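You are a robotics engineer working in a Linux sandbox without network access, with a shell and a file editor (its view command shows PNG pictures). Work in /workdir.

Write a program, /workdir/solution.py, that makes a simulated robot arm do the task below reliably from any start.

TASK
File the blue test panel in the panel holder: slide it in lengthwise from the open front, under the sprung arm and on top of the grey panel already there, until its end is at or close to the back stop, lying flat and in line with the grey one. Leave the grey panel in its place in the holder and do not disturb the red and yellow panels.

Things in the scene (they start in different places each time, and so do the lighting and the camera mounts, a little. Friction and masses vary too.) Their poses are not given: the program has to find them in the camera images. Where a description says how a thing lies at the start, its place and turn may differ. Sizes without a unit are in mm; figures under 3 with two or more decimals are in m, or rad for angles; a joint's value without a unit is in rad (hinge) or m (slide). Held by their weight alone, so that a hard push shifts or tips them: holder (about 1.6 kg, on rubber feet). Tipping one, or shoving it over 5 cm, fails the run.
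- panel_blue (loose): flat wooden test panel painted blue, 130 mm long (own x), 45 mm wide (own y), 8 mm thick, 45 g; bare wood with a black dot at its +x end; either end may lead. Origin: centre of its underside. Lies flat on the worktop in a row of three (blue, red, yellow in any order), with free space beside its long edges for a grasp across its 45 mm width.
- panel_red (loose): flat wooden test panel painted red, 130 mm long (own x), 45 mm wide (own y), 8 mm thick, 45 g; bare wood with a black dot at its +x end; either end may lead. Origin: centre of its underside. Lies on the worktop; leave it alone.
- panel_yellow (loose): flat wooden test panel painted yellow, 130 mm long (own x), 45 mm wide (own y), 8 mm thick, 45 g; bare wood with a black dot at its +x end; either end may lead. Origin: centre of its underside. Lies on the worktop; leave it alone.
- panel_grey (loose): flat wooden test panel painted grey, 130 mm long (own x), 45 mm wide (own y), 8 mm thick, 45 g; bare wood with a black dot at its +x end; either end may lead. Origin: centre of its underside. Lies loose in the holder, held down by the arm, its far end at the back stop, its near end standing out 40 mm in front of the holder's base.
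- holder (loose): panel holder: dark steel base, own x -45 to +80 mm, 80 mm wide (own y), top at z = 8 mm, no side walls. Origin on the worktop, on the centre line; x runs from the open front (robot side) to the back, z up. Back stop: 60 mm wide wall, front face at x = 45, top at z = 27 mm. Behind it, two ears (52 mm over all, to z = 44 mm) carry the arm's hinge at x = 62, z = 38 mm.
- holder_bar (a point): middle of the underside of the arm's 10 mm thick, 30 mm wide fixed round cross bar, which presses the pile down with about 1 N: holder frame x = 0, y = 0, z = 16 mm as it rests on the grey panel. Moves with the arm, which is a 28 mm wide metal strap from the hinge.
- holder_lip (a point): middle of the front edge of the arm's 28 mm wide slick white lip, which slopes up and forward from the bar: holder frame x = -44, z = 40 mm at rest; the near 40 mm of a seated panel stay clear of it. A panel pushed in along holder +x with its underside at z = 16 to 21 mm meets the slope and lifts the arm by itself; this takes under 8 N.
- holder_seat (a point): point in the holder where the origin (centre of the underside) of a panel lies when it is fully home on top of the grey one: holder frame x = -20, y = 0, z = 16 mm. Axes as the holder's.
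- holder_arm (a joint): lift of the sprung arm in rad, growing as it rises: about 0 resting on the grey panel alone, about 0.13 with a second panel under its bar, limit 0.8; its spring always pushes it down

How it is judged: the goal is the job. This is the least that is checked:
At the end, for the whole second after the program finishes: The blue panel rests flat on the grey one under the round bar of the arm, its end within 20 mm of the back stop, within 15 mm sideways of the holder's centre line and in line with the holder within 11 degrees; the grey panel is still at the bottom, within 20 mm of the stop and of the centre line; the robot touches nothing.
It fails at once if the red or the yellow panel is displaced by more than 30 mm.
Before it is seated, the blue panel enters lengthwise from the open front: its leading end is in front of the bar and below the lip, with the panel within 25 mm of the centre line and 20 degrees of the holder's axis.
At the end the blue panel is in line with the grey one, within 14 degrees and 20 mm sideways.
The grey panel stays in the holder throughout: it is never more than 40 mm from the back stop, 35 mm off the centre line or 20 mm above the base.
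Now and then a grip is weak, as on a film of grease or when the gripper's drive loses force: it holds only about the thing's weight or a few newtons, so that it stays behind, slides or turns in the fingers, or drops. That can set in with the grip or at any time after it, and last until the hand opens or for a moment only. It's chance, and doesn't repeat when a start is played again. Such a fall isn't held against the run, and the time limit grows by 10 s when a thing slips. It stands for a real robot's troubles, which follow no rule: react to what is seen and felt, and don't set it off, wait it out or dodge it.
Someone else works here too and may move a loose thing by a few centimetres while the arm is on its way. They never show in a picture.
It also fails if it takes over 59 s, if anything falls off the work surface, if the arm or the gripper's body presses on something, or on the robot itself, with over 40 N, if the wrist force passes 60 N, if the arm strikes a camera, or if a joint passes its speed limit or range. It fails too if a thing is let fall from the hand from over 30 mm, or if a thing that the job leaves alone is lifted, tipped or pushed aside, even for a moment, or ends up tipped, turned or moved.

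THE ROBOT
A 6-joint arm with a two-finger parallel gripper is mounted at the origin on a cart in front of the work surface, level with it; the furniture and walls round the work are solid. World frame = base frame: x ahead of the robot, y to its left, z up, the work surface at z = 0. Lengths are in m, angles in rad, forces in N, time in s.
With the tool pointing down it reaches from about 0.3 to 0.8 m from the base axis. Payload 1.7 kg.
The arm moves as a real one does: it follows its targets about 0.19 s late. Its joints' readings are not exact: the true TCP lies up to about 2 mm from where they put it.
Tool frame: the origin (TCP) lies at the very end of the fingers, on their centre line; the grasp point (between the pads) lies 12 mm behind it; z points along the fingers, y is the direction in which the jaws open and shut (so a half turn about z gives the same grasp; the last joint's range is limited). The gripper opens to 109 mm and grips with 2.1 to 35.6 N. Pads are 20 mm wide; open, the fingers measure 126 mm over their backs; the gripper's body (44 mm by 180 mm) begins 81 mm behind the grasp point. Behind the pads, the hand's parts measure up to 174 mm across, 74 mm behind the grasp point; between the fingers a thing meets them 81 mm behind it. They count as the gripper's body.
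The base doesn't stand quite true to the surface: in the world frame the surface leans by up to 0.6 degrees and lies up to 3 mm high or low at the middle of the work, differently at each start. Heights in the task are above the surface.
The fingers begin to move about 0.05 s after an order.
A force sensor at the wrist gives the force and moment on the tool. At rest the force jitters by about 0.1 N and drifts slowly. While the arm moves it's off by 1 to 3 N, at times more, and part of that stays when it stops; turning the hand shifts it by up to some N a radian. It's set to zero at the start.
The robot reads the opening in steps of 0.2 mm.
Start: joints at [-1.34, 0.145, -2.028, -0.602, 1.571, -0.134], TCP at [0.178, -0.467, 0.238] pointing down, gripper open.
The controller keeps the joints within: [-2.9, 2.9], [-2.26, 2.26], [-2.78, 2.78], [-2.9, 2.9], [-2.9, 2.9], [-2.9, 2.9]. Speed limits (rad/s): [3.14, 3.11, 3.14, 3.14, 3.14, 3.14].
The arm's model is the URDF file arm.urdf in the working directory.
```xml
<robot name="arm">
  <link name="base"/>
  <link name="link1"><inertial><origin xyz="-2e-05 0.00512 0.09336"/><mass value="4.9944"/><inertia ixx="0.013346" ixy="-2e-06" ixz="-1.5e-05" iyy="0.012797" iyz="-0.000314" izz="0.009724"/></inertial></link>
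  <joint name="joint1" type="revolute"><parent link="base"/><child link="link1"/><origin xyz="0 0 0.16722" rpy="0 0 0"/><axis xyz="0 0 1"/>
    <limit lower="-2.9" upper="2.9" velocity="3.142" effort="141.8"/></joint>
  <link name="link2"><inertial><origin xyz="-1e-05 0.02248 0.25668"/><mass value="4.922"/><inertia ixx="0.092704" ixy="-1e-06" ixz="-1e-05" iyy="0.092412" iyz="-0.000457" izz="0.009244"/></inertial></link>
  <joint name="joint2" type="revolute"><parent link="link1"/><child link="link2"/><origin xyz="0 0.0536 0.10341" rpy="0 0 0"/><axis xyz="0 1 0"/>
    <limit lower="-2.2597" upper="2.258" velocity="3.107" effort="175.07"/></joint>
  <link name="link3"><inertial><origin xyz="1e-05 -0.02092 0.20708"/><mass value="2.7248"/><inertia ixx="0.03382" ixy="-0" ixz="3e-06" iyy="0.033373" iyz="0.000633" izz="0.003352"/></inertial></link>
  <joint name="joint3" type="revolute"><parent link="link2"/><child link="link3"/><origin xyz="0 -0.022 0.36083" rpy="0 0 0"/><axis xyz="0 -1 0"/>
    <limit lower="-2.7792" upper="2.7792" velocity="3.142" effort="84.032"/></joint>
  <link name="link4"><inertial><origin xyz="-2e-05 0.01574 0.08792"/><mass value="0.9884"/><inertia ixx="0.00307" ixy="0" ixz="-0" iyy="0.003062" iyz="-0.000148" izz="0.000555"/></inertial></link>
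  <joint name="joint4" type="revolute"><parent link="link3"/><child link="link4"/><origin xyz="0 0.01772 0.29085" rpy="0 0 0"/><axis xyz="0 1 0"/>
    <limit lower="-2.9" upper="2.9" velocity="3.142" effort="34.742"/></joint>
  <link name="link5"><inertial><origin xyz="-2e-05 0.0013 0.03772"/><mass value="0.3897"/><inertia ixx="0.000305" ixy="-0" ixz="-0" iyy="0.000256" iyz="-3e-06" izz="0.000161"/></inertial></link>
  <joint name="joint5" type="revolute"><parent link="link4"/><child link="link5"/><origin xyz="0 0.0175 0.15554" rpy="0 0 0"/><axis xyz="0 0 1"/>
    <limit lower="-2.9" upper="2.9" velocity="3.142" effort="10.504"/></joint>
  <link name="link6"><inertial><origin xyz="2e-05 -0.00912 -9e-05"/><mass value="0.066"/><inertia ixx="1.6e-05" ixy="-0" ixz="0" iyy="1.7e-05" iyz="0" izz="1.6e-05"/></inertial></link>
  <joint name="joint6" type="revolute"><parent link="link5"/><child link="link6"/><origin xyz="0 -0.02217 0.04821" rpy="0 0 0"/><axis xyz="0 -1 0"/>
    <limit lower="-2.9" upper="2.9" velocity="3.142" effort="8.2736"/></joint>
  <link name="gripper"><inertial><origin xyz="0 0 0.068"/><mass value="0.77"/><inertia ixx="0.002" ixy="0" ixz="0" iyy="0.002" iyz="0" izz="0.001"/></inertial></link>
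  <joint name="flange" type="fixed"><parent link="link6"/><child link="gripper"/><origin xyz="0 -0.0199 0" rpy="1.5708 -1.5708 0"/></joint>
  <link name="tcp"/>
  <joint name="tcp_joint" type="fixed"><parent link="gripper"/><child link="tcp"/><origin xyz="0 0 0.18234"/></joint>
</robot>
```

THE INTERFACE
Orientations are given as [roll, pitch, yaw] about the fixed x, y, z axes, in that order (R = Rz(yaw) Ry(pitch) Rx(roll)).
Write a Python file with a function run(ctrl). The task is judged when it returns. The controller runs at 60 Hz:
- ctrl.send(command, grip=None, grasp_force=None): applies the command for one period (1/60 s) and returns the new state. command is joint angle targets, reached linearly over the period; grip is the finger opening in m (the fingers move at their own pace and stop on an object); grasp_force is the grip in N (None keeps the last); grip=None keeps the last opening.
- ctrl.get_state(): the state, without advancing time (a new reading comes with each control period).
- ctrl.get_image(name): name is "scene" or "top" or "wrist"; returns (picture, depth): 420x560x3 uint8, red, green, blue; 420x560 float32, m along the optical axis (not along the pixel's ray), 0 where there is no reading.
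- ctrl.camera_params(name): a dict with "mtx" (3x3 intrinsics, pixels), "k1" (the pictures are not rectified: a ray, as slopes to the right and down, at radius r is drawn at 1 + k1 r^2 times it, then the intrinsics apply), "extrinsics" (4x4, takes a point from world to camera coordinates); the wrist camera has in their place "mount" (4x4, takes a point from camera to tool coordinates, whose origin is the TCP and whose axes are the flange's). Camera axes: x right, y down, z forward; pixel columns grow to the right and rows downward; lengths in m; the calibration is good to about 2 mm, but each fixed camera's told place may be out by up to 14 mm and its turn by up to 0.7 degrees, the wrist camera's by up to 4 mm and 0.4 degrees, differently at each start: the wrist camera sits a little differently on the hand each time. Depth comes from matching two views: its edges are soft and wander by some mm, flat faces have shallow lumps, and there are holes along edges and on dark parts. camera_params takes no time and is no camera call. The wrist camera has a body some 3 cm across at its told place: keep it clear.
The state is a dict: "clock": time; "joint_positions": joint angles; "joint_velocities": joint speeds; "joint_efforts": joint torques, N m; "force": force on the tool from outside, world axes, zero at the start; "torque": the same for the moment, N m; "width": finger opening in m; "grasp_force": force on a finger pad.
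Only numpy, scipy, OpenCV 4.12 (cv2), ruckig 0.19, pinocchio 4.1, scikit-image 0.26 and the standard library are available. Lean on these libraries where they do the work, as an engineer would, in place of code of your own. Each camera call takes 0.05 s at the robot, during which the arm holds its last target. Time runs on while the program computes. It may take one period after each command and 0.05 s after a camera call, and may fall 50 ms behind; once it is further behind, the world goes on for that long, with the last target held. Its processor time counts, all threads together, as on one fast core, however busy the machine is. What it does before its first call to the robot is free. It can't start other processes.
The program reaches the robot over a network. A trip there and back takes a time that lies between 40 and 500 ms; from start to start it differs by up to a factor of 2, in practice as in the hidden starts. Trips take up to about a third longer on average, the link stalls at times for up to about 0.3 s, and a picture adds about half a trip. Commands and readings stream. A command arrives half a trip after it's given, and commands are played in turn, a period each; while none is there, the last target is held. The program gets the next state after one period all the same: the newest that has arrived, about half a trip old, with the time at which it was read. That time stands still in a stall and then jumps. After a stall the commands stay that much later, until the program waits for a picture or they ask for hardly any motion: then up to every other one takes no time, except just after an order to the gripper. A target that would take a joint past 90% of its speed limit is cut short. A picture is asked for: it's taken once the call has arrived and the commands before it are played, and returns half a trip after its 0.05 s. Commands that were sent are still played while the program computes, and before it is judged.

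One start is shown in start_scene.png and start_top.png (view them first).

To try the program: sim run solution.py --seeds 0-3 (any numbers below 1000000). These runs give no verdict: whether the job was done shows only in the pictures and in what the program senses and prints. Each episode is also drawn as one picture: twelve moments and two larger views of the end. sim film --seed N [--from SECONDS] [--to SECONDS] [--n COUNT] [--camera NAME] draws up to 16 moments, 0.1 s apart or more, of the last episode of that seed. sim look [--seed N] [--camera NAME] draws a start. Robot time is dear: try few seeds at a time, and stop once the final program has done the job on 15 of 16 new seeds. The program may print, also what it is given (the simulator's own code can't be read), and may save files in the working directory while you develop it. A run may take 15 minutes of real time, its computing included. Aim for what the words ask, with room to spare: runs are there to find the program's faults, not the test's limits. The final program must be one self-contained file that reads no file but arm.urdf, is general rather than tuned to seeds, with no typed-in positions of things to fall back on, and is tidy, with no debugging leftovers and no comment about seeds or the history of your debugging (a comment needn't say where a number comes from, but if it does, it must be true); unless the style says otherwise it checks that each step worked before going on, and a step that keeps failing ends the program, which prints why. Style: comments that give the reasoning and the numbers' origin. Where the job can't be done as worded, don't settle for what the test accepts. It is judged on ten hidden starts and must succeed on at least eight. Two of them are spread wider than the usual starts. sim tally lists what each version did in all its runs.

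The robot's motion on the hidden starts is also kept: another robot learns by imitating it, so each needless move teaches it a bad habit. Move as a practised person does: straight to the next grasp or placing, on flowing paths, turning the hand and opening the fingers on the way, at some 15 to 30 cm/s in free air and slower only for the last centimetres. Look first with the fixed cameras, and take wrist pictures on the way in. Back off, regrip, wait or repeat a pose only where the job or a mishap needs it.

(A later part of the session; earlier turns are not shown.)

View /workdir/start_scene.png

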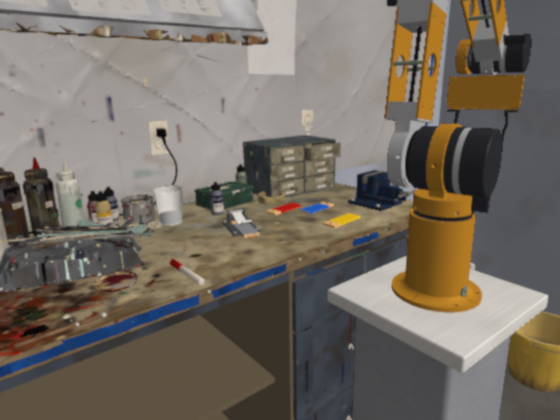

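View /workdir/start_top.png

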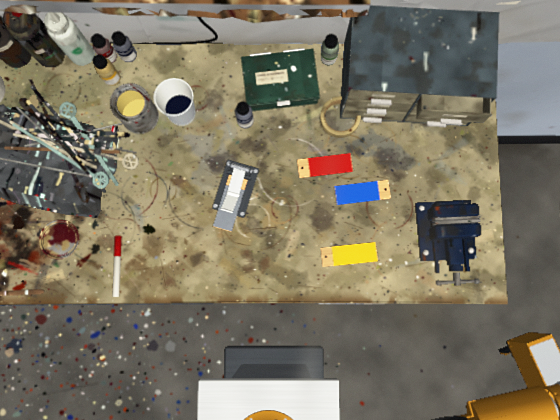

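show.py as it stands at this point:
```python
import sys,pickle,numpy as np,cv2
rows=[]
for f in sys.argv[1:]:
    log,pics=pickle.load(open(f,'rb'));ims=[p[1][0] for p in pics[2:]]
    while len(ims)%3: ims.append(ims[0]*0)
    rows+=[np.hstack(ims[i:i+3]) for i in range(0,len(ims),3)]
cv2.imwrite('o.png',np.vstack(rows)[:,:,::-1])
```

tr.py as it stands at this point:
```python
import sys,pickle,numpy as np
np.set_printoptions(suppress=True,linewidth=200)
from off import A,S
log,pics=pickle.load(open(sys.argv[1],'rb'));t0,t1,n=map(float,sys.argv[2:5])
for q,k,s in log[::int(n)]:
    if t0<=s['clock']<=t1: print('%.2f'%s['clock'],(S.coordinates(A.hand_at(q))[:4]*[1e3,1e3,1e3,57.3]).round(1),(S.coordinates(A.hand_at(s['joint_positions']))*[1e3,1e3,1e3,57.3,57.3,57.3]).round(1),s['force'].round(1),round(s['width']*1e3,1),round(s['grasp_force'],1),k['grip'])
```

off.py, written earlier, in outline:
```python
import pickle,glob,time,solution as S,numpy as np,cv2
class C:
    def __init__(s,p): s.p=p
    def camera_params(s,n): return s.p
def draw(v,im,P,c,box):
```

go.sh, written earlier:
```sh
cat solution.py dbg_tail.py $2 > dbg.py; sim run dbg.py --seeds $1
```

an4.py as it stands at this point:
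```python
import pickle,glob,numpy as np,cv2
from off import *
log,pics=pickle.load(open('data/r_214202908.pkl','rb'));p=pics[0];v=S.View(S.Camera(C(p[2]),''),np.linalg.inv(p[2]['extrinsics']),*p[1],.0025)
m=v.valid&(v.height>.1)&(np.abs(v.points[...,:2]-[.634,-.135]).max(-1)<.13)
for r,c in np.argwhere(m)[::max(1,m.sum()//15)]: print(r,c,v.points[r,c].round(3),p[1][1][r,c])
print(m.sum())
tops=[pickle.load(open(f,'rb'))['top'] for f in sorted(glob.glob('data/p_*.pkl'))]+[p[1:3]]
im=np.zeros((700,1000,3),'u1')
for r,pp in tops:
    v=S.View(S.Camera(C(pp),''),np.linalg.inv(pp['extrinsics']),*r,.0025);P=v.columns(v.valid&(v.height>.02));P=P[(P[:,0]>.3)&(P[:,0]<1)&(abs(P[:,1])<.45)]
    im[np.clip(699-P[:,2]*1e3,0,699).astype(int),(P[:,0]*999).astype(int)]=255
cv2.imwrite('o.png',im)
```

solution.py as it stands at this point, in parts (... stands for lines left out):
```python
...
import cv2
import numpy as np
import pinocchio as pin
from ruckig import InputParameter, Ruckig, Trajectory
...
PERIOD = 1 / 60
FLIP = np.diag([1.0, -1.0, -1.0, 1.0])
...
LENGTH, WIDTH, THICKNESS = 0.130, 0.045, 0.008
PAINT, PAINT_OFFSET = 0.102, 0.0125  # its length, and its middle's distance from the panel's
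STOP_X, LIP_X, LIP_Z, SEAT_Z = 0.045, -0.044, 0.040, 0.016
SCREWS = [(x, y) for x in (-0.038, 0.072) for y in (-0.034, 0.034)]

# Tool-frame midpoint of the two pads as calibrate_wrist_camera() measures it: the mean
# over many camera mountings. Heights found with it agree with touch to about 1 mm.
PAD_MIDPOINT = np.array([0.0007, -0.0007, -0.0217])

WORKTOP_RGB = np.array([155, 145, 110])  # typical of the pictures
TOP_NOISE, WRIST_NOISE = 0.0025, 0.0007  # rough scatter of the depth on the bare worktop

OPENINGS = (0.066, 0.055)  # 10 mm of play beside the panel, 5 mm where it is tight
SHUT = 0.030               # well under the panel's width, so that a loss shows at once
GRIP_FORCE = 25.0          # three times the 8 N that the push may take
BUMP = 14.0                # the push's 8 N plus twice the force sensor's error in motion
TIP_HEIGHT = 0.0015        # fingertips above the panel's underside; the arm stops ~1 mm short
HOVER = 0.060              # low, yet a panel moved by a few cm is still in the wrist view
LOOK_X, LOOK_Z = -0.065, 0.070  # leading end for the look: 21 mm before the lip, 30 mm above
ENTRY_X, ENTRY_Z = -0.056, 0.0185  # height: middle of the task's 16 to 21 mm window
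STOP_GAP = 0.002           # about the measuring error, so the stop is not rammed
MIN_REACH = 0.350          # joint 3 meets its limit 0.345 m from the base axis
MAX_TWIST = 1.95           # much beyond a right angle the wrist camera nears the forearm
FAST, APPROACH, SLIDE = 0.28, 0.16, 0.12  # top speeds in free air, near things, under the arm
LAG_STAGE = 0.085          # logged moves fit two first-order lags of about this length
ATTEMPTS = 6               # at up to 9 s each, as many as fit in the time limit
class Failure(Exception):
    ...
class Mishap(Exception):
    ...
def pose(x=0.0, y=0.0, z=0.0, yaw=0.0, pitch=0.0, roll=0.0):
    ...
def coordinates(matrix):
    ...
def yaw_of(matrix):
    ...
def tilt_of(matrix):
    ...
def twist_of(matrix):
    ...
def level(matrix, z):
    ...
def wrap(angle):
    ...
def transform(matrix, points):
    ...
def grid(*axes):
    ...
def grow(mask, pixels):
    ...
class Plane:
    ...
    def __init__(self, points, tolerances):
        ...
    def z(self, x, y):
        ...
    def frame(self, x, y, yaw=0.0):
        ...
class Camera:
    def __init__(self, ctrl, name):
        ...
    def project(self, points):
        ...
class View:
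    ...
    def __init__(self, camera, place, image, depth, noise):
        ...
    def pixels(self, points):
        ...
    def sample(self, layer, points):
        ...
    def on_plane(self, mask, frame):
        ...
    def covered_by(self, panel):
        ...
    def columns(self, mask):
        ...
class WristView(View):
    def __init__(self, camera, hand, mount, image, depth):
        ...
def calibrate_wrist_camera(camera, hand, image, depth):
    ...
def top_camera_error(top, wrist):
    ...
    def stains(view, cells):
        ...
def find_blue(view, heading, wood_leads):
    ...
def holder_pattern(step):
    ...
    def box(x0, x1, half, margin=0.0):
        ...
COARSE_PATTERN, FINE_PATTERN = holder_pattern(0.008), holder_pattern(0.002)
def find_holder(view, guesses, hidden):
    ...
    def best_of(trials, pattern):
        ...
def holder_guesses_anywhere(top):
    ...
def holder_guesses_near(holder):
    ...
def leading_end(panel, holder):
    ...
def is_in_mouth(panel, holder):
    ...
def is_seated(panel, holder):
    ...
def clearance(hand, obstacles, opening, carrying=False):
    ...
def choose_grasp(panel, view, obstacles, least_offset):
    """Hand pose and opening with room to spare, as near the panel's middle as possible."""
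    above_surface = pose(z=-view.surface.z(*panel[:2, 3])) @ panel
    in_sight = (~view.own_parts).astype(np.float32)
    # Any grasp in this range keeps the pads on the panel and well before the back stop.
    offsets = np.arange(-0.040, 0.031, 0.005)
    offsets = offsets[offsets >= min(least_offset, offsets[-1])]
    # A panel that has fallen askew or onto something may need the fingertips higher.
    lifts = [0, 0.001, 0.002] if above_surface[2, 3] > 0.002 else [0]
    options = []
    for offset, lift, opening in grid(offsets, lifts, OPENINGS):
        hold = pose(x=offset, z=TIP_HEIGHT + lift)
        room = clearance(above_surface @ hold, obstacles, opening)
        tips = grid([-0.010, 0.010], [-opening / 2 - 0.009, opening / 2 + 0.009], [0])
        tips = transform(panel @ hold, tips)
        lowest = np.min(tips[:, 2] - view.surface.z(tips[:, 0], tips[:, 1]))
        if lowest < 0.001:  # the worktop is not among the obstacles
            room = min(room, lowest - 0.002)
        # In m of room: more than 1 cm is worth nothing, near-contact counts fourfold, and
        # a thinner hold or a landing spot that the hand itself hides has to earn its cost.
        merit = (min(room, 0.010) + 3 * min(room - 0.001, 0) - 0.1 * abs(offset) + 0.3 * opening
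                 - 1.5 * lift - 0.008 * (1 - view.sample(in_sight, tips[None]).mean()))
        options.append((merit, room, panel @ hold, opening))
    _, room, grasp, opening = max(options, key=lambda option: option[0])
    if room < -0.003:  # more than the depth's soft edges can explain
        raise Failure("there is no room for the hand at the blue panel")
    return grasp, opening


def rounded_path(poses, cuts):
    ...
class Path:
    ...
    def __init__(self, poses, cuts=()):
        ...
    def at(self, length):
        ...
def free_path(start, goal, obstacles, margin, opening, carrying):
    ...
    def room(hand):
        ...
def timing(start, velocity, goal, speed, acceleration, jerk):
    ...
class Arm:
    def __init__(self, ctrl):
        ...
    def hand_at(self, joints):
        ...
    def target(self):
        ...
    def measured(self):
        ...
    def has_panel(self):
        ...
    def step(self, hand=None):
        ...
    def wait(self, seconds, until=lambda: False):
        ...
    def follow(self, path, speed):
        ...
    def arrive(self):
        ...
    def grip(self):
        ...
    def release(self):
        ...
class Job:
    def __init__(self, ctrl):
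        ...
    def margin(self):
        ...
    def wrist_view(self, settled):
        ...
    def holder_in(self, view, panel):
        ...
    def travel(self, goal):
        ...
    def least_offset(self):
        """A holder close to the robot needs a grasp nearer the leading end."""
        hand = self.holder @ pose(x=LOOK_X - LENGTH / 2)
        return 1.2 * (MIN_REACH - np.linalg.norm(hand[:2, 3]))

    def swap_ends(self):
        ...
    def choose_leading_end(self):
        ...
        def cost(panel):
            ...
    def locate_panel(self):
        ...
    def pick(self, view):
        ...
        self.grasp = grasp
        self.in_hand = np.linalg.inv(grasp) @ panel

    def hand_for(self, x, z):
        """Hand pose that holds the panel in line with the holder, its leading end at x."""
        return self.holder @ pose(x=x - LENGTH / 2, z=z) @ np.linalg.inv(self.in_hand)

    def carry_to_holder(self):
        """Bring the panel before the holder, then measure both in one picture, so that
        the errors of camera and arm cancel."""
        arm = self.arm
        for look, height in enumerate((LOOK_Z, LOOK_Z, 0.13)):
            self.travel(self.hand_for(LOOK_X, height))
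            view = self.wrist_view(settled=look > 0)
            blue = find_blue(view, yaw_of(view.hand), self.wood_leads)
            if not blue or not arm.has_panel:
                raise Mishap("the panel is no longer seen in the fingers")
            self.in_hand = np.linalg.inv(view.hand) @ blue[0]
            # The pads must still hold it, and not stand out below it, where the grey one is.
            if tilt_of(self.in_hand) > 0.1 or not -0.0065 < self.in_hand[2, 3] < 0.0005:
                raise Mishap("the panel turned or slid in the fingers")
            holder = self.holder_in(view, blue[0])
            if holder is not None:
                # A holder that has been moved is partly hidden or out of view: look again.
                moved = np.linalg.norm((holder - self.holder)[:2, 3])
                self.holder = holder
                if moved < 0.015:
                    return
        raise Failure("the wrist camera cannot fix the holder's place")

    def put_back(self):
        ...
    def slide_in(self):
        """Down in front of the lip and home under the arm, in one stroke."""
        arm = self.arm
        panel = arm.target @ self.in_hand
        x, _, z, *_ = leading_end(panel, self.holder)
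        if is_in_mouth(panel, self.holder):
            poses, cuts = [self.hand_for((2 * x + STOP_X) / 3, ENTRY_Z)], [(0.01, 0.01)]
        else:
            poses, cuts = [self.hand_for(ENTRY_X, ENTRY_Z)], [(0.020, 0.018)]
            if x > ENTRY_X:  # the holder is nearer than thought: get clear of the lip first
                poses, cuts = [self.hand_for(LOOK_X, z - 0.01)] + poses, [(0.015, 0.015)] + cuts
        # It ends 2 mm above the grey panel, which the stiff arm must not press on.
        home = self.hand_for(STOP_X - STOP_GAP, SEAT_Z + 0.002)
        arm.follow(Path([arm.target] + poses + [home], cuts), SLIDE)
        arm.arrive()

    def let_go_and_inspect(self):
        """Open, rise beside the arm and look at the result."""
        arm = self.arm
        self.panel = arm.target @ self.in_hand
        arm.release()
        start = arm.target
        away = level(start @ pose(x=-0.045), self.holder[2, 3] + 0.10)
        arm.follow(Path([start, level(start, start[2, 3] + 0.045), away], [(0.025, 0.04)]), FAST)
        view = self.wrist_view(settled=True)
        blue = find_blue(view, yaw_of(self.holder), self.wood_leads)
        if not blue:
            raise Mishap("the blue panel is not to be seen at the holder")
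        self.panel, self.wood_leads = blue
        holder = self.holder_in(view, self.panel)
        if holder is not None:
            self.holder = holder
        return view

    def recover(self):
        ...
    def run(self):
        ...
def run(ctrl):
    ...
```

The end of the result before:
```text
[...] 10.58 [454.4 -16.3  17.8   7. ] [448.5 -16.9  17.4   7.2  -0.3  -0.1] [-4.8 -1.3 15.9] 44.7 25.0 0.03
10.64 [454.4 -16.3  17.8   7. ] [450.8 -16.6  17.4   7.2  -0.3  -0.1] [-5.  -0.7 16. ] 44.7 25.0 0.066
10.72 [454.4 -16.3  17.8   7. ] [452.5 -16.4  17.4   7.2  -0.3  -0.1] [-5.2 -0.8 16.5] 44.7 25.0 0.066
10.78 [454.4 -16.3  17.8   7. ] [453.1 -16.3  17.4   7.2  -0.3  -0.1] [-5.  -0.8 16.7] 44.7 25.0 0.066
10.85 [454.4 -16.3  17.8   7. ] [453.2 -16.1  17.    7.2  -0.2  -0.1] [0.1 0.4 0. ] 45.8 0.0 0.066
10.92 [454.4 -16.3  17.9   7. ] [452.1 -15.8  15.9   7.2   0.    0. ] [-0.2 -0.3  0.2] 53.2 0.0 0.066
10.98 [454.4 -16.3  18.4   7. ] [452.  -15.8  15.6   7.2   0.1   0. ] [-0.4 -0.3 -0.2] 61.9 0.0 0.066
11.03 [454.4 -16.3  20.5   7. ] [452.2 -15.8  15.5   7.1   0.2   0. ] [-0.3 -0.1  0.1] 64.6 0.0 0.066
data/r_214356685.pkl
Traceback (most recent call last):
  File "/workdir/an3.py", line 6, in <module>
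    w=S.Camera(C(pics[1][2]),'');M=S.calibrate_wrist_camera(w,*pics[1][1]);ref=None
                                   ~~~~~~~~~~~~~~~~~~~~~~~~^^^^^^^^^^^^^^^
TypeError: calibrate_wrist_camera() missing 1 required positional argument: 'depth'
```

```bash
cd /workdir; python - <<'E'
s=open('solution.py').read()
def R(a,b,n=1):
    global s
    assert s.count(a)==n,a; s=s.replace(a,b)
R("-0.056, 0.0185  # height: middle of the task's 16 to 21 mm window","-0.056, 0.0195  # high in the 16 to 21 mm window: the arm can sag 2 mm")
R("It ends 2 mm above","It ends 3 mm above");R("SEAT_Z + 0.002)","SEAT_Z + 0.003)")
R('''    def carry_to_holder(self):''','''    def look_pose(self, height):
        """Hand pose from which the wrist camera sees the holder past the held panel."""
        overhang = self.in_hand[0, 3]
        if overhang < 0.012:
            return self.hand_for(LOOK_X, height)
        # Held near its rear end, the panel would hide the holder. So the camera keeps its
        # usual distance and looks from 8 cm aside, on the side from which the hand comes.
        side = np.sign((np.linalg.inv(self.holder) @ self.grasp)[1, 3])
        return self.hand_for(LOOK_X + overhang, height) @ pose(y=0.08 * side)

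    def carry_to_holder(self):''')
R("enumerate((LOOK_Z, LOOK_Z, 0.13)):\n            self.travel(self.hand_for(LOOK_X, height))","enumerate((LOOK_Z, 0.10, 0.13)):\n            self.travel(self.look_pose(height))")
R('''                moved = np.linalg.norm((holder - self.holder)[:2, 3])
                self.holder = holder
                if moved < 0.015:
''','''                change, self.holder = np.linalg.inv(self.holder) @ holder, holder
                if np.linalg.norm(change[:2, 3]) < 0.015 and abs(yaw_of(change)) < 0.06:
''')
R('''            if x > ENTRY_X:  # the holder is nearer than thought: get clear of the lip first
                poses, cuts = [self.hand_for(LOOK_X, z - 0.01)] + poses, [(0.015, 0.015)] + cuts
''','''            if x > LOOK_X + 0.010:  # beside or over the lip: get in front of it first
                poses = [self.hand_for(LOOK_X, LOOK_Z - 0.010)] + poses
                cuts = [(0.025, 0.020)] + cuts
''')
R("x, _, z, *_ = leading_end(panel, self.holder)","x = leading_end(panel, self.holder)[0]")
R("np.arange(-0.040, 0.031, 0.005)","np.arange(-0.045, 0.031, 0.005)")
R('''        hand = self.holder @ pose(x=LOOK_X - LENGTH / 2)
        return 1.2 * (MIN_REACH - np.linalg.norm(hand[:2, 3]))''','''        hand = self.holder @ pose(x=LOOK_X - LENGTH / 2)
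        return MIN_REACH + 0.005 - np.linalg.norm(hand[:2, 3])  # 5 mm: the holder's place is rough''')
open('solution.py','w').write(s)
E
sh go.sh 202,205 | cut -c1-170 | tee l.txt; python show.py $(grep -o 'data/r_.*pkl' l.txt); python tr.py $(grep -o 'data/r_.*pkl' l.txt|tail -1) 6.8 10.5 8
```

View /workdir/o.png

```text
seed 202: ran (18.94 s, 0.42 s of it while the program computed)
  peaks (forces smoothed over 0.04 s; joint_speed as a share of its limit): {'wrist_N': 4.73, 'joint_speed': 0.29}
  printed:
      locate_panel 0.00-3.81 dF=2.6 ([657.2, -292.8, -1.5, -72.4, -0.1, -0.2], False, 'holder', [493.4, -12.3, 0.0, 6.9])
      pick 3.81-5.66 dF=1.5 ([10.0, 0.0, -1.5], 0.04655, 0.5, 0.4)
    6.5 s: the panel slipped out of the fingers
      locate_panel 6.90-8.71 dF=2.5 ([656.9, -292.4, -2.4, -72.2, -0.1, -0.3], False, 'holder', [493.4, -12.3, 0.0, 6.9])
      pick 8.71-10.57 dF=1.8 ([5.0, 0.0, -1.5], 0.04465, 25.2, 0.0)
      carry_to_holder 10.57-13.44 dF=4.1 ([4.2, 0.8, -1.1, -0.1, 0.1, -0.2], [490.4, -10.3, -0.3, 7.3, -0.1, -0.3])
      slide_in 13.44-15.47 dF=6.7 
      let_go_and_inspect 15.47-17.43 dF=3.1 ([-22.6, 1.4, 16.7, 0.5, -0.0, 0.0], [490.4, -11.8, -1.1, 6.9, 0.0, -0.2])
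    panel 2.6 mm from the stop, 1.9 mm off the centre line, turned 0.5 degrees
    done: the blue panel is filed
    data/r_214413287.pkl
seed 205: ran (13.43 s, 0.51 s of it while the program computed)
  peaks (forces smoothed over 0.04 s; joint_speed as a share of its limit): {'wrist_N': 6.17, 'joint_speed': 0.2}; upsets: ['panel_blue was moved 21 mm at 2.5 s']
  printed:
      locate_panel 0.00-3.57 dF=2.3 ([485.3, -300.1, 1.2, -12.5, -0.3, -0.3], False, 'holder', [620.0, 114.1, 0.0, -10.3])
      pick 3.57-5.08 dF=1.7 ([40.0, 0.0, -1.5], 0.04465, 25.0, 3.1)
      carry_to_holder 5.08-7.47 dF=5.2 ([39.6, 0.5, -2.1, -0.4, -0.1, -0.1], [620.5, 115.1, 1.2, -10.7, -0.2, -0.2])
      slide_in 7.47-10.01 dF=3.8 
      let_go_and_inspect 10.01-11.97 dF=2.5 ([-24.0, 0.7, 16.5, 0.2, -0.0, 0.0], [621.5, 114.6, 2.7, -10.7, -0.4, -0.1])
    panel 4.0 mm from the stop, 1.0 mm off the centre line, turned 0.2 degrees
    done: the blue panel is filed
    data/r_214409005.pkl
seed 202 drawn, picture: /workdir/pics/film_93_202.png
seed 205 drawn, picture: /workdir/pics/film_93_205.png
2 run
6.82 [476.5  44.3  71.5 -10.4] [470.2 -40.4  70.6 -11.1   0.2  -0.1] [ 0.8 -0.6 -1.5] 44.5 25.0 0.03
6.93 [477.5  56.2  71.5 -10.3] [471.8  -8.7  70.6 -10.8   0.2  -0.1] [-1.1 -0.4 -2.6] 44.5 25.0 0.03
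7.08 [477.8  58.6  71.5 -10.3] [475.6  23.2  72.8 -10.5  -0.3  -0.1] [-0.2 -0.4 -0.7] 44.5 25.0 0.03
7.21 [477.8  58.7  71.5 -10.3] [477.7  43.1  73.9 -10.4  -0.4  -0.1] [-0.7  0.1 -0.6] 44.5 25.0 0.03
7.68 [477.4  60.   71.4 -10.3] [477.8  57.9  71.7 -10.4  -0.   -0. ] [ 0.1 -0.  -0.4] 44.5 25.0 0.03
7.83 [475.   68.7  70.5 -10.3] [477.8  58.3  71.6 -10.3  -0.   -0. ] [-0.1  0.  -0.5] 44.5 25.0 0.03
7.97 [470.9  83.4  69.  -10.3] [477.6  59.3  71.5 -10.4   0.   -0. ] [-0.  -0.4 -0.2] 44.5 25.0 0.03
8.10 [466.6  98.7  67.5 -10.3] [476.8  64.3  70.9 -10.4   0.1  -0. ] [ 0.2 -0.1 -0.1] 44.5 25.0 0.03
8.25 [462.4 114.1  65.9 -10.3] [473.7  77.6  69.8 -10.4   0.   -0. ] [ 0.1 -0.7 -0.8] 44.5 25.0 0.03
8.32 [458.3 129.4  63.9 -10.3] [471.   85.8  68.8 -10.3   0.   -0. ] [ 0.8 -0.2  0.2] 44.5 25.0 0.03
8.50 [456.1 142.4  55.5 -10.4] [465.2 105.2  66.8 -10.3   0.   -0. ] [-0.2  0.6 -0.1] 44.5 25.0 0.03
8.64 [458.5 145.2  40.3 -10.4] [461.1 120.3  65.2 -10.3  -0.1   0. ] [0.4 0.5 0.3] 44.5 25.0 0.03
8.74 [466.3 143.6  26.7 -10.4] [458.7 130.9  62.5 -10.3  -0.1   0. ] [-0.2  0.6  0.3] 44.5 25.0 0.03
8.91 [481.  140.8  22.2 -10.4] [455.1 142.   47.9 -10.2   0.2  -0.1] [-0.6  0.3 -0.4] 44.5 25.0 0.03
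9.03 [496.7 137.8  22.2 -10.4] [457.7 143.8  35.1 -10.3   0.4  -0.1] [ 0.4 -0.9 -0.8] 44.5 25.0 0.03
9.18 [512.4 134.9  22.2 -10.4] [468.8 144.3  24.1 -10.2   0.3  -0.1] [-0.9 -0.4 -0.9] 44.5 25.0 0.03
9.29 [528.2 131.9  22.2 -10.4] [483.4 142.6  23.  -10.3  -0.2   0. ] [-0.8  0.1 -0.7] 44.5 25.0 0.03
9.44 [543.8 128.9  22.2 -10.4] [500.9 139.5  22.3 -10.3  -0.2   0.1] [-0.7  0.5 -0.4] 44.5 25.0 0.03
9.58 [556.  126.6  22.2 -10.4] [516.4 136.4  21.2 -10.3  -0.1   0. ] [-1.8  0.3 -0.2] 44.5 25.0 0.03
9.72 [559.6 125.9  22.2 -10.4] [532.8 133.6  21.7 -10.3  -0.2   0.1] [-0.8  0.4 -0.5] 44.5 25.0 0.03
9.81 [559.7 125.9  22.2 -10.4] [542.8 131.6  21.6 -10.3  -0.2   0.1] [-0.8 -0.9 -1.7] 44.5 25.0 0.03
9.96 [559.7 125.9  22.2 -10.4] [553.7 129.1  21.3 -10.3  -0.1   0. ] [-0.3  0.3 -1.2] 44.5 25.0 0.03
10.11 [559.7 125.9  22.2 -10.4] [557.8 127.3  21.8 -10.3  -0.1   0. ] [-0.8  0.7 -1.5] 44.5 25.0 0.066
10.25 [559.7 125.9  22.2 -10.4] [559.2 126.4  22.3 -10.4  -0.1  -0. ] [0.3 0.  0.2] 47.1 0.0 0.066
10.38 [559.7 125.9  23.1 -10.4] [560.  126.1  22.6 -10.4  -0.2   0. ] [0.1 0.3 0. ] 62.5 0.0 0.066
10.48 [559.7 125.9  31.2 -10.4] [559.9 126.   22.5 -10.4  -0.1  -0. ] [-0.1  0.2 -0. ] 65.7 0.0 0.066
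```

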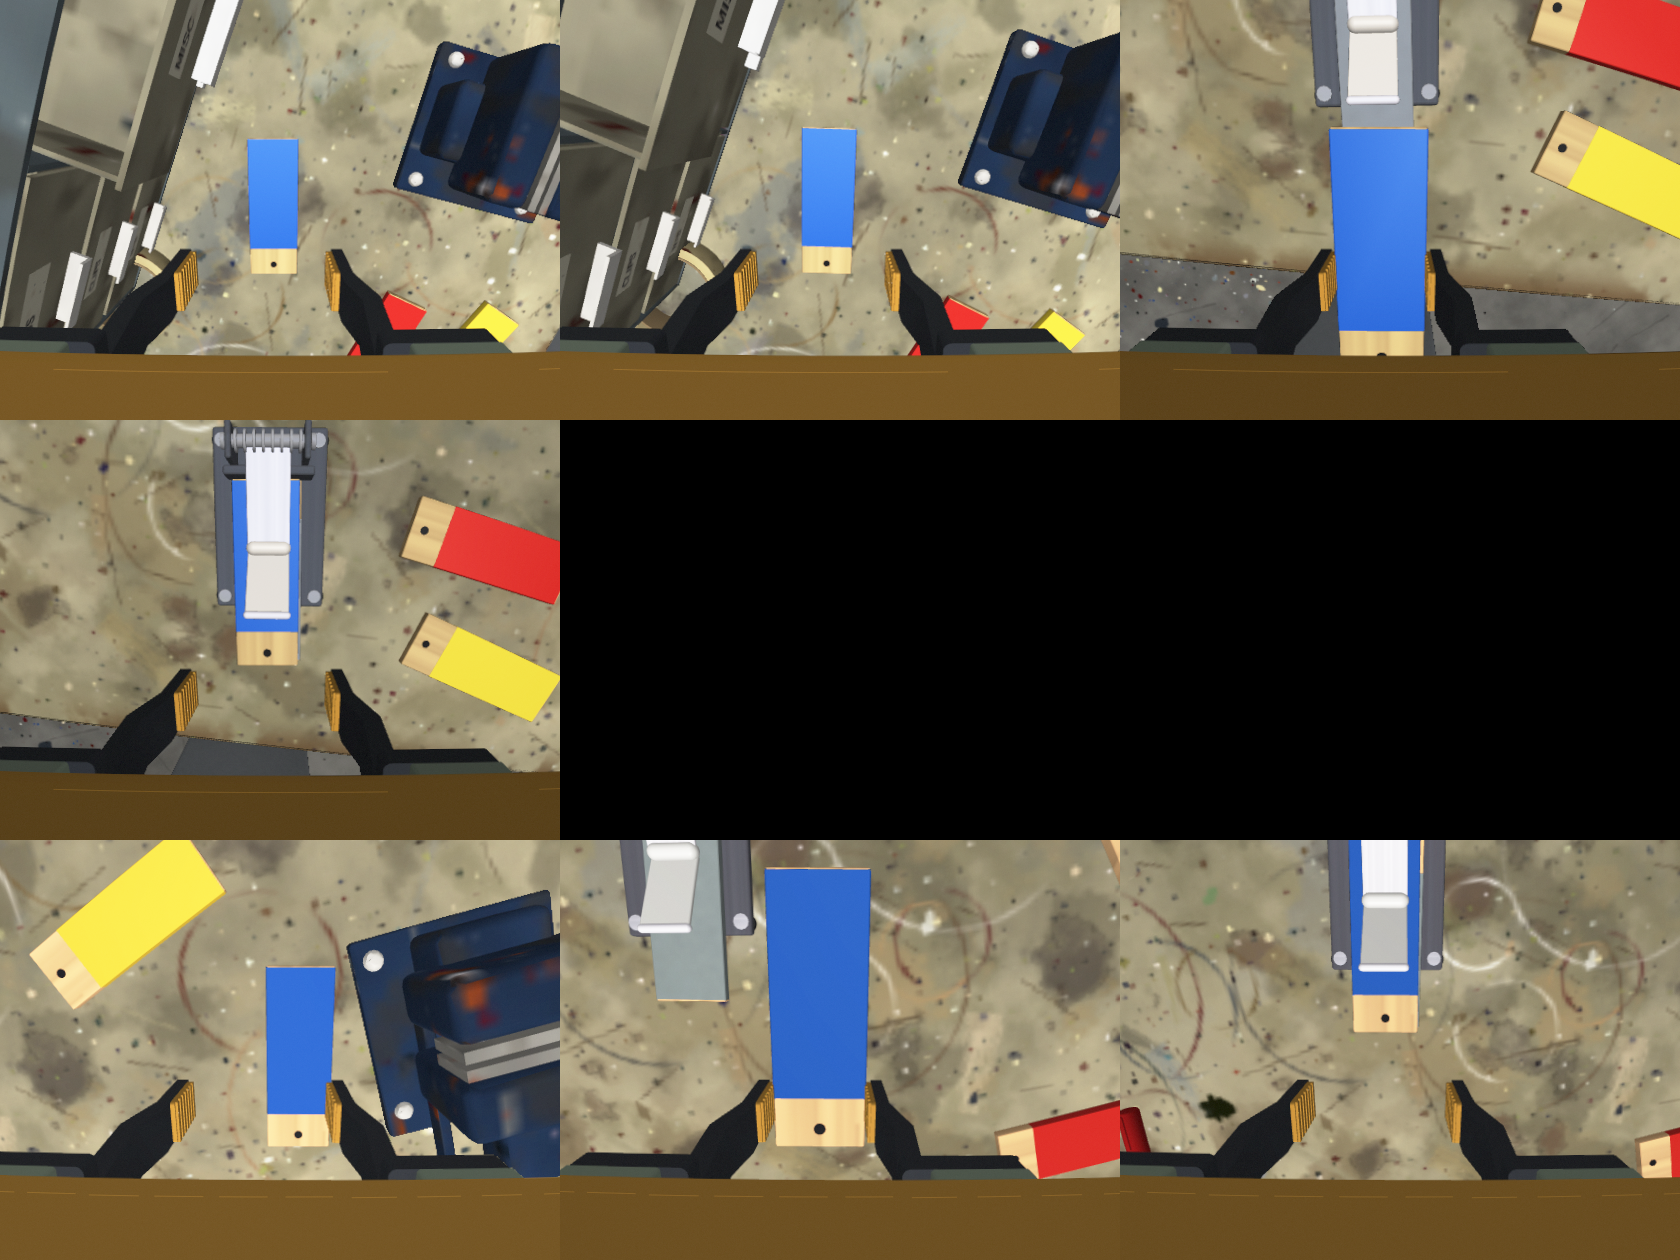

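```bash
cd /workdir; python - <<'E'
s=open('solution.py').read()
a="        away = level(start @ pose(x=-0.045), self.holder[2, 3] + 0.10)\n"
assert a in s
s=s.replace(a,"        # From here the whole holder is in view, and the panel too if it has stayed behind.\n        away = level(self.holder @ pose(x=-0.065), self.holder[2, 3] + 0.10)\n")
open('solution.py','w').write(s)
E
sim run solution.py --seeds 300-307 | grep -v -e drawn -e printed: | sed 's/(forces smoothed.*limit)//'; sim run solution.py --seeds 308-315 | grep -v -e drawn -e printed: | sed 's/(forces smoothed.*limit)//'; python - <<'E'
import cv2,glob,numpy as np
ims=[]
for s in range(300,316):
    im=cv2.imread(sorted(glob.glob(f'pics/film_*_{s}.png'))[-1])[675:]
    ims.append(np.hstack([im[0:300,200:360],cv2.copyMakeBorder(im[110:340,780:1080],35,35,0,0,0)]))
cv2.imwrite('o.png',np.vstack([np.hstack(ims[i:i+4]) for i in range(0,16,4)]))
E
```

View /workdir/o.png

```text
seed 300: ran (12.59 s, 0.33 s of it while the program computed)
  peaks : {'wrist_N': 4.43, 'joint_speed': 0.26}; upsets: ['panel_blue was moved 15 mm at 2.8 s']
    panel 2.7 mm from the stop, 0.6 mm off the centre line, turned -0.4 degrees
    done: the blue panel is filed
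seed 301: ran (13.76 s, 0.36 s of it while the program computed)
  peaks : {'wrist_N': 4.31, 'joint_speed': 0.28}; upsets: ['panel_blue was moved 23 mm at 3.1 s']
    panel 3.0 mm from the stop, -0.3 mm off the centre line, turned -1.1 degrees
    done: the blue panel is filed
seed 302: ran (12.97 s, 0.39 s of it while the program computed)
  peaks : {'wrist_N': 6.02, 'joint_speed': 0.19}; upsets: ['panel_blue was moved 35 mm at 2.3 s']
    panel 0.9 mm from the stop, 1.4 mm off the centre line, turned 0.6 degrees
    done: the blue panel is filed
seed 303: ran (12.78 s, 0.33 s of it while the program computed)
  peaks : {'wrist_N': 4.58, 'joint_speed': 0.37}
    panel 2.0 mm from the stop, 1.0 mm off the centre line, turned -0.5 degrees
    done: the blue panel is filed
seed 304: ran (12.89 s, 0.25 s of it while the program computed)
  peaks : {'wrist_N': 4.5, 'joint_speed': 0.21}
    panel 1.8 mm from the stop, -1.2 mm off the centre line, turned -0.9 degrees
    done: the blue panel is filed
seed 305: ran (13.35 s, 0.28 s of it while the program computed)
  peaks : {'wrist_N': 3.93, 'joint_speed': 0.19}; upsets: ['panel_blue was moved 32 mm at 2.4 s']
    panel 3.2 mm from the stop, 2.2 mm off the centre line, turned 0.5 degrees
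    done: the blue panel is filed
seed 306: ran (12.49 s, 0.28 s of it while the program computed)
  peaks : {'wrist_N': 4.23, 'joint_speed': 0.19}; upsets: ['panel_blue was moved 31 mm at 2.1 s']
    panel 1.6 mm from the stop, 0.1 mm off the centre line, turned -0.8 degrees
    done: the blue panel is filed
seed 307: ran (12.82 s, 0.23 s of it while the program computed)
  peaks : {'wrist_N': 6.52, 'joint_speed': 0.22}
    panel 2.0 mm from the stop, 1.9 mm off the centre line, turned 0.4 degrees
    done: the blue panel is filed
8 run
seed 308: ran (12.47 s, 0.44 s of it while the program computed)
  peaks : {'wrist_N': 4.23, 'joint_speed': 0.22}; upsets: ['panel_blue was moved 21 mm at 2.2 s']
    panel 2.4 mm from the stop, 2.0 mm off the centre line, turned 0.1 degrees
    done: the blue panel is filed
seed 309: ran (12.62 s, 0.34 s of it while the program computed)
  peaks : {'wrist_N': 5.14, 'joint_speed': 0.19}
    panel 2.3 mm from the stop, 0.7 mm off the centre line, turned -0.1 degrees
    done: the blue panel is filed
seed 310: ran (12.72 s, 0.36 s of it while the program computed)
  peaks : {'wrist_N': 6.17, 'joint_speed': 0.21}
    panel 1.4 mm from the stop, 1.8 mm off the centre line, turned 0.5 degrees
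    done: the blue panel is filed
seed 311: ran (13.34 s, 0.35 s of it while the program computed)
  peaks : {'wrist_N': 3.63, 'joint_speed': 0.3}
    panel 2.8 mm from the stop, 0.5 mm off the centre line, turned -0.9 degrees
    done: the blue panel is filed
seed 312: ran (12.23 s, 0.33 s of it while the program computed)
  peaks : {'wrist_N': 4.07, 'joint_speed': 0.23}; upsets: ['panel_blue was moved 31 mm at 2.2 s']
    panel 3.0 mm from the stop, 2.0 mm off the centre line, turned 0.1 degrees
    done: the blue panel is filed
seed 313: ran (14.1 s, 0.35 s of it while the program computed)
  peaks : {'wrist_N': 3.97, 'joint_speed': 0.21}; upsets: ['panel_blue was moved 16 mm at 2.4 s']
    panel 2.3 mm from the stop, 3.7 mm off the centre line, turned 0.3 degrees
    done: the blue panel is filed
seed 314: ran (12.44 s, 0.33 s of it while the program computed)
  peaks : {'wrist_N': 6.02, 'joint_speed': 0.2}; upsets: ['panel_blue was moved 18 mm at 2.3 s']
    panel 1.2 mm from the stop, -0.2 mm off the centre line, turned -0.2 degrees
    done: the blue panel is filed
seed 315: ran (13.04 s, 0.32 s of it while the program computed)
  peaks : {'wrist_N': 4.36, 'joint_speed': 0.19}
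    panel 2.9 mm from the stop, 0.0 mm off the centre line, turned -0.4 degrees
    done: the blue panel is filed
8 run
```

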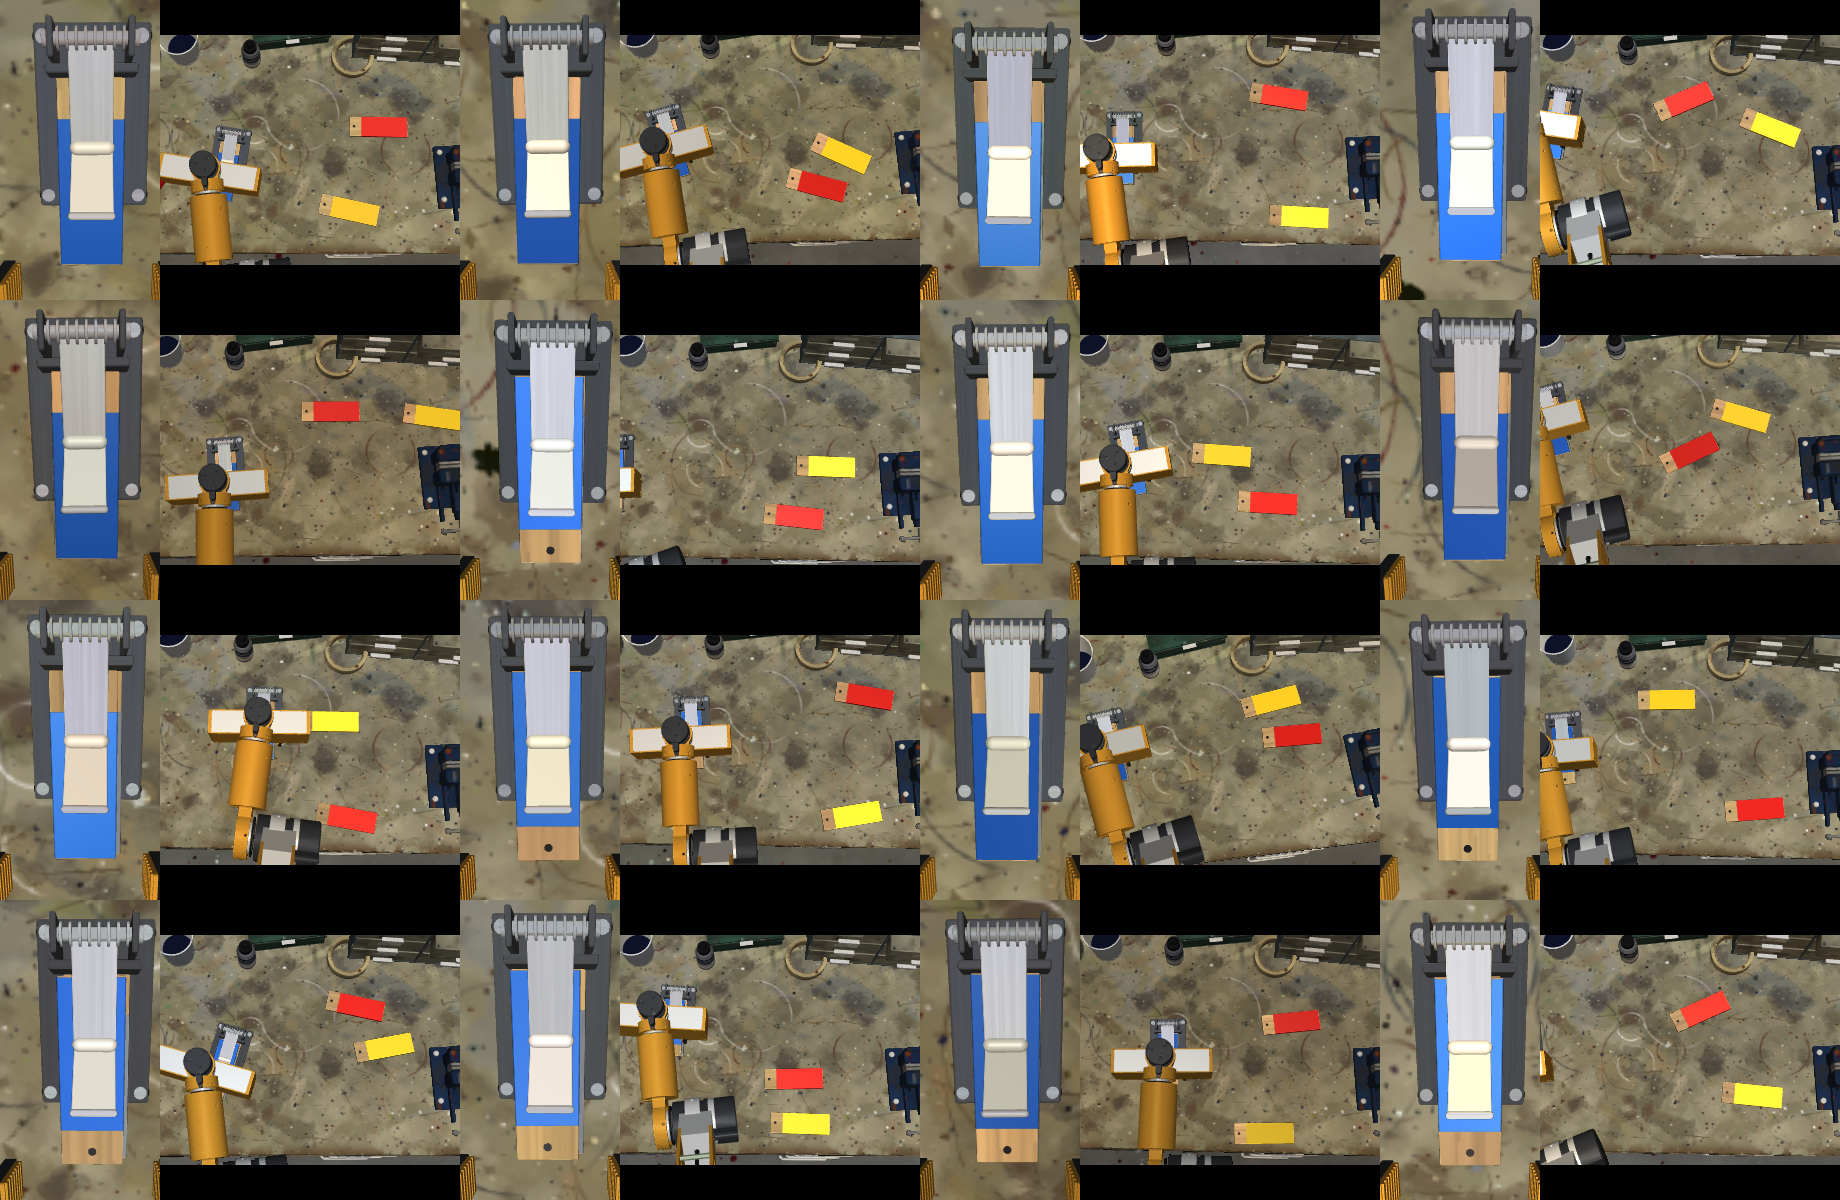

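```bash
cd /workdir; python - <<'E'
import pickle,glob,numpy as np
from off import *
o=[]
for f in sorted(glob.glob('data/p_*.pkl')):
    r,p=pickle.load(open(f,'rb'))['top'];v=S.View(S.Camera(C(p),''),np.linalg.inv(p['extrinsics']),*r,.0025);h=S.find_holder(v,S.holder_guesses_anywhere(v),~v.valid)
    c=v.sample(v.rgb,S.transform(h,np.array([[0,.032,.008],[0,-.032,.008],[-.07,0,.016],[.025,0,.03]]))[None])[0]
    o.append([v.height[v.bare].std(),*np.median(r[0][v.bare],0),np.mean((c[:,0]-c[:,2])/c.sum(1))])
print(np.mean(o,0).round(4))
E
sim tally | tail -15; grep -niE "seed|debug|pickle|open\(" solution.py; sed -n '/^def find_holder/,/^def timing/p' solution.py
```

```text
[ 4.100000e-03  1.599167e+02  1.495000e+02  1.137083e+02 -3.140000e-02]
versions 1-4: 36 runs
version 5, dbg.py: 8 runs, on seeds 4-11; peak wrist force 6 N, highest fall 0 mm, largest shift of a thing to be left alone 0 mm
version 6, dbg.py: 3 runs, on seeds 2,5,9; peak wrist force 6 N, highest fall 1 mm, largest shift of a thing to be left alone 0 mm
version 7, dbg.py: 3 runs, on seeds 0,3,6; peak wrist force 7 N, highest fall 39 mm, largest shift of a thing to be left alone 0 mm
version 8, dbg.py: 1 runs, on seeds 19; peak wrist force 5 N, highest fall 0 mm, largest shift of a thing to be left alone 0 mm
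version 9, dbg.py: 1 runs, on seeds 9; peak wrist force 7 N, highest fall 0 mm, largest shift of a thing to be left alone 0 mm
version 10, dbg.py: 3 runs, on seeds 0,20,23; peak wrist force 6 N, highest fall 37 mm, largest shift of a thing to be left alone 1 mm
version 11, solution.py: 16 runs, on seeds 100-115; peak wrist force 7 N, highest fall 1 mm, largest shift of a thing to be left alone 0 mm
version 12, dbg.py: 1 runs, on seeds 108; peak wrist force 5 N, highest fall 0 mm, largest shift of a thing to be left alone 0 mm
version 13, solution.py: 17 runs, on seeds 108,200-215; peak wrist force 16 N, highest fall 0 mm, largest shift of a thing to be left alone 0 mm
version 14, dbg.py: 2 runs, on seeds 202,205; peak wrist force 18 N, highest fall 0 mm, largest shift of a thing to be left alone 0 mm
version 15, dbg.py: 2 runs, on seeds 202,205; peak wrist force 6 N, highest fall 0 mm, largest shift of a thing to be left alone 0 mm
version 16, solution.py as it stands: 16 runs, on seeds 300-315; peak wrist force 6 N, highest fall 1 mm, largest shift of a thing to be left alone 0 mm
def find_holder(view, guesses, hidden):
    """Pose of the holder, refined from the best of the (x, y, yaw) guesses.
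    None if nothing there looks like it."""
    red, green, blue = cv2.split(view.rgb)
    bright = red + green + blue + 1
    tan = (red - blue) / bright
    # Tan is 0.11 on the worktop and about -0.04 on the holder's greys.
    cues = np.dstack([np.clip((tan - 0.025) / 0.05, -1, 1),
                      np.clip((bright / float(WORKTOP_RGB.sum()) - 1) / 0.35, -1, 1),
                      np.ones_like(tan)])
    cues[hidden] = 0
    cues = cv2.GaussianBlur(cues, (0, 0), 1.2)  # lets edges count between the pattern's points

    def best_of(trials, pattern):
        tx, ty, yaw = trials.astype(np.float32).T[..., None]
        px, py, pz, want_tan, want_bright = pattern.T
        x = tx + np.cos(yaw) * px - np.sin(yaw) * py
        y = ty + np.sin(yaw) * px + np.cos(yaw) * py
        seen = view.sample(cues, np.dstack([x, y, view.surface.z(x, y) + pz]))
        weight = np.abs(want_tan) + np.abs(want_bright)
        agreed = (seen[..., 0] * want_tan + seen[..., 1] * want_bright).sum(1) / weight.sum()
        share = (seen[..., 2] * weight).sum(1) / weight.sum()
        k = np.argmax(agreed / (share + 0.1))  # the 0.1 keeps a lucky scrap from winning
        return trials[k], agreed[k] / (share[k] + 1e-6), share[k]

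    found, _, _ = best_of(guesses, COARSE_PATTERN)
    moves = grid(*[[-1, 0, 1]] * 3) * [1, 1, 15]  # 15 rad/m: a turn moves the ends as far
    for step in (0.004, 0.002, 0.002, 0.001, 0.001, 0.0005):
        found, match, share = best_of(found + step * moves, FINE_PATTERN)
    if match < 0.5 or share < 0.1:
        return None
    return view.surface.frame(*found)


def holder_guesses_anywhere(top):
    """Pale spots at the height of the holder's arm, with the front towards the robot."""
    red, _, blue = cv2.split(top.rgb)
    spots = top.valid & (top.height > 0.012) & (top.height < 0.05)
    spots &= (blue > 1.2 * WORKTOP_RGB[2]) & (np.abs(red - blue) < 0.25 * blue)
    xy = top.points[::2, ::2][spots[::2, ::2]][:, :2]
    xy = xy[np.abs(np.linalg.norm(xy, axis=1) - 0.6) < 0.22]  # within the arm's reach
    if not len(xy):
        raise Failure("the top camera does not see the holder")
    return np.vstack([np.c_[xy, np.full(len(xy), yaw)] for yaw in np.arange(-0.9, 0.91, 0.15)])


def holder_guesses_near(holder):
    """Allows for the top camera's error and for someone having moved the holder."""
    shifts = np.arange(-0.05, 0.051, 0.005)
    return grid(shifts, shifts, np.arange(-0.3, 0.31, 0.1)) + [*holder[:2, 3], yaw_of(holder)]


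def leading_end(panel, holder):
    """(x, y, z, yaw, pitch, roll) of the panel's leading end in the holder's frame."""
    return coordinates(np.linalg.inv(holder) @ panel @ pose(x=LENGTH / 2))


def is_in_mouth(panel, holder):
    x, y, z, yaw, _, _ = leading_end(panel, holder)
    return (LIP_X - 0.004 < x < STOP_X + 0.01 and abs(y) < 0.025 and abs(yaw) < 0.35
            and SEAT_Z - 0.005 < z < SEAT_Z + 0.016)


def is_seated(panel, holder):
    """Well inside the task's limits of 20 mm from the stop, 15 mm sideways and 11 degrees."""
    x, y, z, yaw, pitch, roll = leading_end(panel, holder)
    return (abs(STOP_X - x) < 0.008 and abs(y) < 0.007 and abs(z - SEAT_Z) < 0.005
            and max(abs(yaw), abs(pitch), abs(roll)) < 0.09)


# ---------------------------------------------------------------- planning

def clearance(hand, obstacles, opening, carrying=False):
    """Least distance from the hand to (x, y, height) columns; negative if they overlap."""
    # Boxes as (centre x, half length, half width, underside) in the hand's frame.
    boxes = [(0, 0.010, opening / 2 + 0.009, 0),      # fingertips
             (0, 0.012, opening / 2 + 0.014, 0.030),  # fingers, measured in wrist pictures
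             (0, 0.022, 0.090, 0.084),                # body and finger slides
             (0.066, 0.025, 0.030, 0.140)]            # wrist camera
    if carrying:
        boxes.append((0, LENGTH / 2 + 0.02, WIDTH / 2, -TIP_HEIGHT))
    near = obstacles[np.abs(obstacles[:, :2] - hand[:2, 3]).max(1) < 0.15]
    x, y, z = transform(np.linalg.inv(hand), near).T
    return min(np.max([np.abs(x - cx) - hx, np.abs(y) - hy, low - z], 0).min(initial=1.0)
               for cx, hx, hy, low in boxes)


def choose_grasp(panel, view, obstacles, least_offset):
    """Hand pose and opening with room to spare, as near the panel's middle as possible."""
    above_surface = pose(z=-view.surface.z(*panel[:2, 3])) @ panel
    in_sight = (~view.own_parts).astype(np.float32)
    # Any grasp in this range keeps the pads on the panel and well before the back stop.
    offsets = np.arange(-0.045, 0.031, 0.005)
    offsets = offsets[offsets >= min(least_offset, offsets[-1])]
    # A panel that has fallen askew or onto something may need the fingertips higher.
    lifts = [0, 0.001, 0.002] if above_surface[2, 3] > 0.002 else [0]
    options = []
    for offset, lift, opening in grid(offsets, lifts, OPENINGS):
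        hold = pose(x=offset, z=TIP_HEIGHT + lift)
        room = clearance(above_surface @ hold, obstacles, opening)
        tips = grid([-0.010, 0.010], [-opening / 2 - 0.009, opening / 2 + 0.009], [0])
        tips = transform(panel @ hold, tips)
        lowest = np.min(tips[:, 2] - view.surface.z(tips[:, 0], tips[:, 1]))
        if lowest < 0.001:  # the worktop is not among the obstacles
            room = min(room, lowest - 0.002)
        # In m of room: more than 1 cm is worth nothing, near-contact counts fourfold, and
        # a thinner hold or a landing spot that the hand itself hides has to earn its cost.
        merit = (min(room, 0.010) + 3 * min(room - 0.001, 0) - 0.1 * abs(offset) + 0.3 * opening
                 - 1.5 * lift - 0.008 * (1 - view.sample(in_sight, tips[None]).mean()))
        options.append((merit, room, panel @ hold, opening))
    _, room, grasp, opening = max(options, key=lambda option: option[0])
    if room < -0.003:  # more than the depth's soft edges can explain
        raise Failure("there is no room for the hand at the blue panel")
    return grasp, opening


def rounded_path(poses, cuts):
    """Dense coordinates along the poses, each corner rounded over the length in cuts."""
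    corners = np.array([coordinates(p) for p in poses])
    corners[:, 3] = np.unwrap(corners[:, 3])
    pieces, t = [corners[:1]], np.linspace(0, 1, 40)[:, None]
    for i, (before, after) in enumerate(cuts, 1):
        ends = []
        for j, cut in ((i - 1, before), (i + 1, after)):
            leg = corners[j] - corners[i]
            most = 0.9 if j in (0, len(corners) - 1) else 0.5  # two corners share an inner leg
            ends.append(corners[i] + leg * min(most, cut / (np.linalg.norm(leg[:3]) + 1e-9)))
        pieces.append((1 - t) ** 2 * ends[0] + 2 * t * (1 - t) * corners[i] + t ** 2 * ends[1])
    return np.vstack(pieces + [corners[-1:]])


class Path:
    """A rounded path by its length; a radian of turn counts as 0.18 m."""

    def __init__(self, poses, cuts=()):
        self.points = rounded_path(poses, cuts)
        steps = np.diff(self.points, axis=0) * [1, 1, 1, 0.18, 0.18, 0.18]
        self.lengths = np.r_[0, np.cumsum(np.linalg.norm(steps, axis=1) + 1e-9)]
        self.length = self.lengths[-1]

    def at(self, length):
        hand = pose(*[np.interp(length, self.lengths, column) for column in self.points.T])
        hand[:2, 3] *= max(1.0, MIN_REACH / np.linalg.norm(hand[:2, 3]))  # bend round the base
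        return hand


def free_path(start, goal, obstacles, margin, opening, carrying):
    """The lowest arc from start to goal that keeps the margin from everything in between."""
    def room(hand):
        return clearance(hand, obstacles, opening, carrying)

    # Close to the ends no arc can have more room than the ends themselves.
    room_at_start, room_at_goal = room(start) - 0.005, room(goal) - 0.005
    for rise in np.arange(0, 0.2, 0.025):
        top = goal[2, 3] + rise
        poses, cuts = [start], []
        if start[2, 3] < top - 0.02:
            poses.append(level(start, top))
            cuts.append((0.045, 0.07))
        if rise > 0:
            poses.append(level(goal, top))
            cuts.append((0.15, 0.08))
        path = Path(poses + [goal], cuts)
        if all(room(path.at(s)) >= min(margin, room_at_start + 0.1 * max(0, s - 0.05),
                                       room_at_goal + 0.1 * (path.length - s))
               for s in np.arange(0.03, path.length, 0.025)):
            return path
    raise Failure("no clear path for the hand")


# ---------------------------------------------------------------- the arm

def timing(start, velocity, goal, speed, acceleration, jerk):
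```

```bash
cd /workdir; python - <<'E'
import ast
o=s=open('solution.py').read()
s=s.replace("# rough scatter of the depth on the bare worktop","# depth tolerances are multiples of these").replace("about -0.04 on the holder's greys","about -0.03 on the holder's greys")
assert s!=o and ast.dump(ast.parse(s))==ast.dump(ast.parse(o));open('solution.py','w').write(s);print('code identical')
E
mkdir -p dev; mv base.py probe*.py v.py off.py an*.py dbg*.py f_*.py go.sh lag.py padt.py show.py stress.py sweep.py tr.py l.txt o*.png p205.png tops*.png data dev/; rm -rf __pycache__; ls
```

```text
code identical
arm.urdf
dev
pics
solution.py
start_scene.png
start_top.png
```

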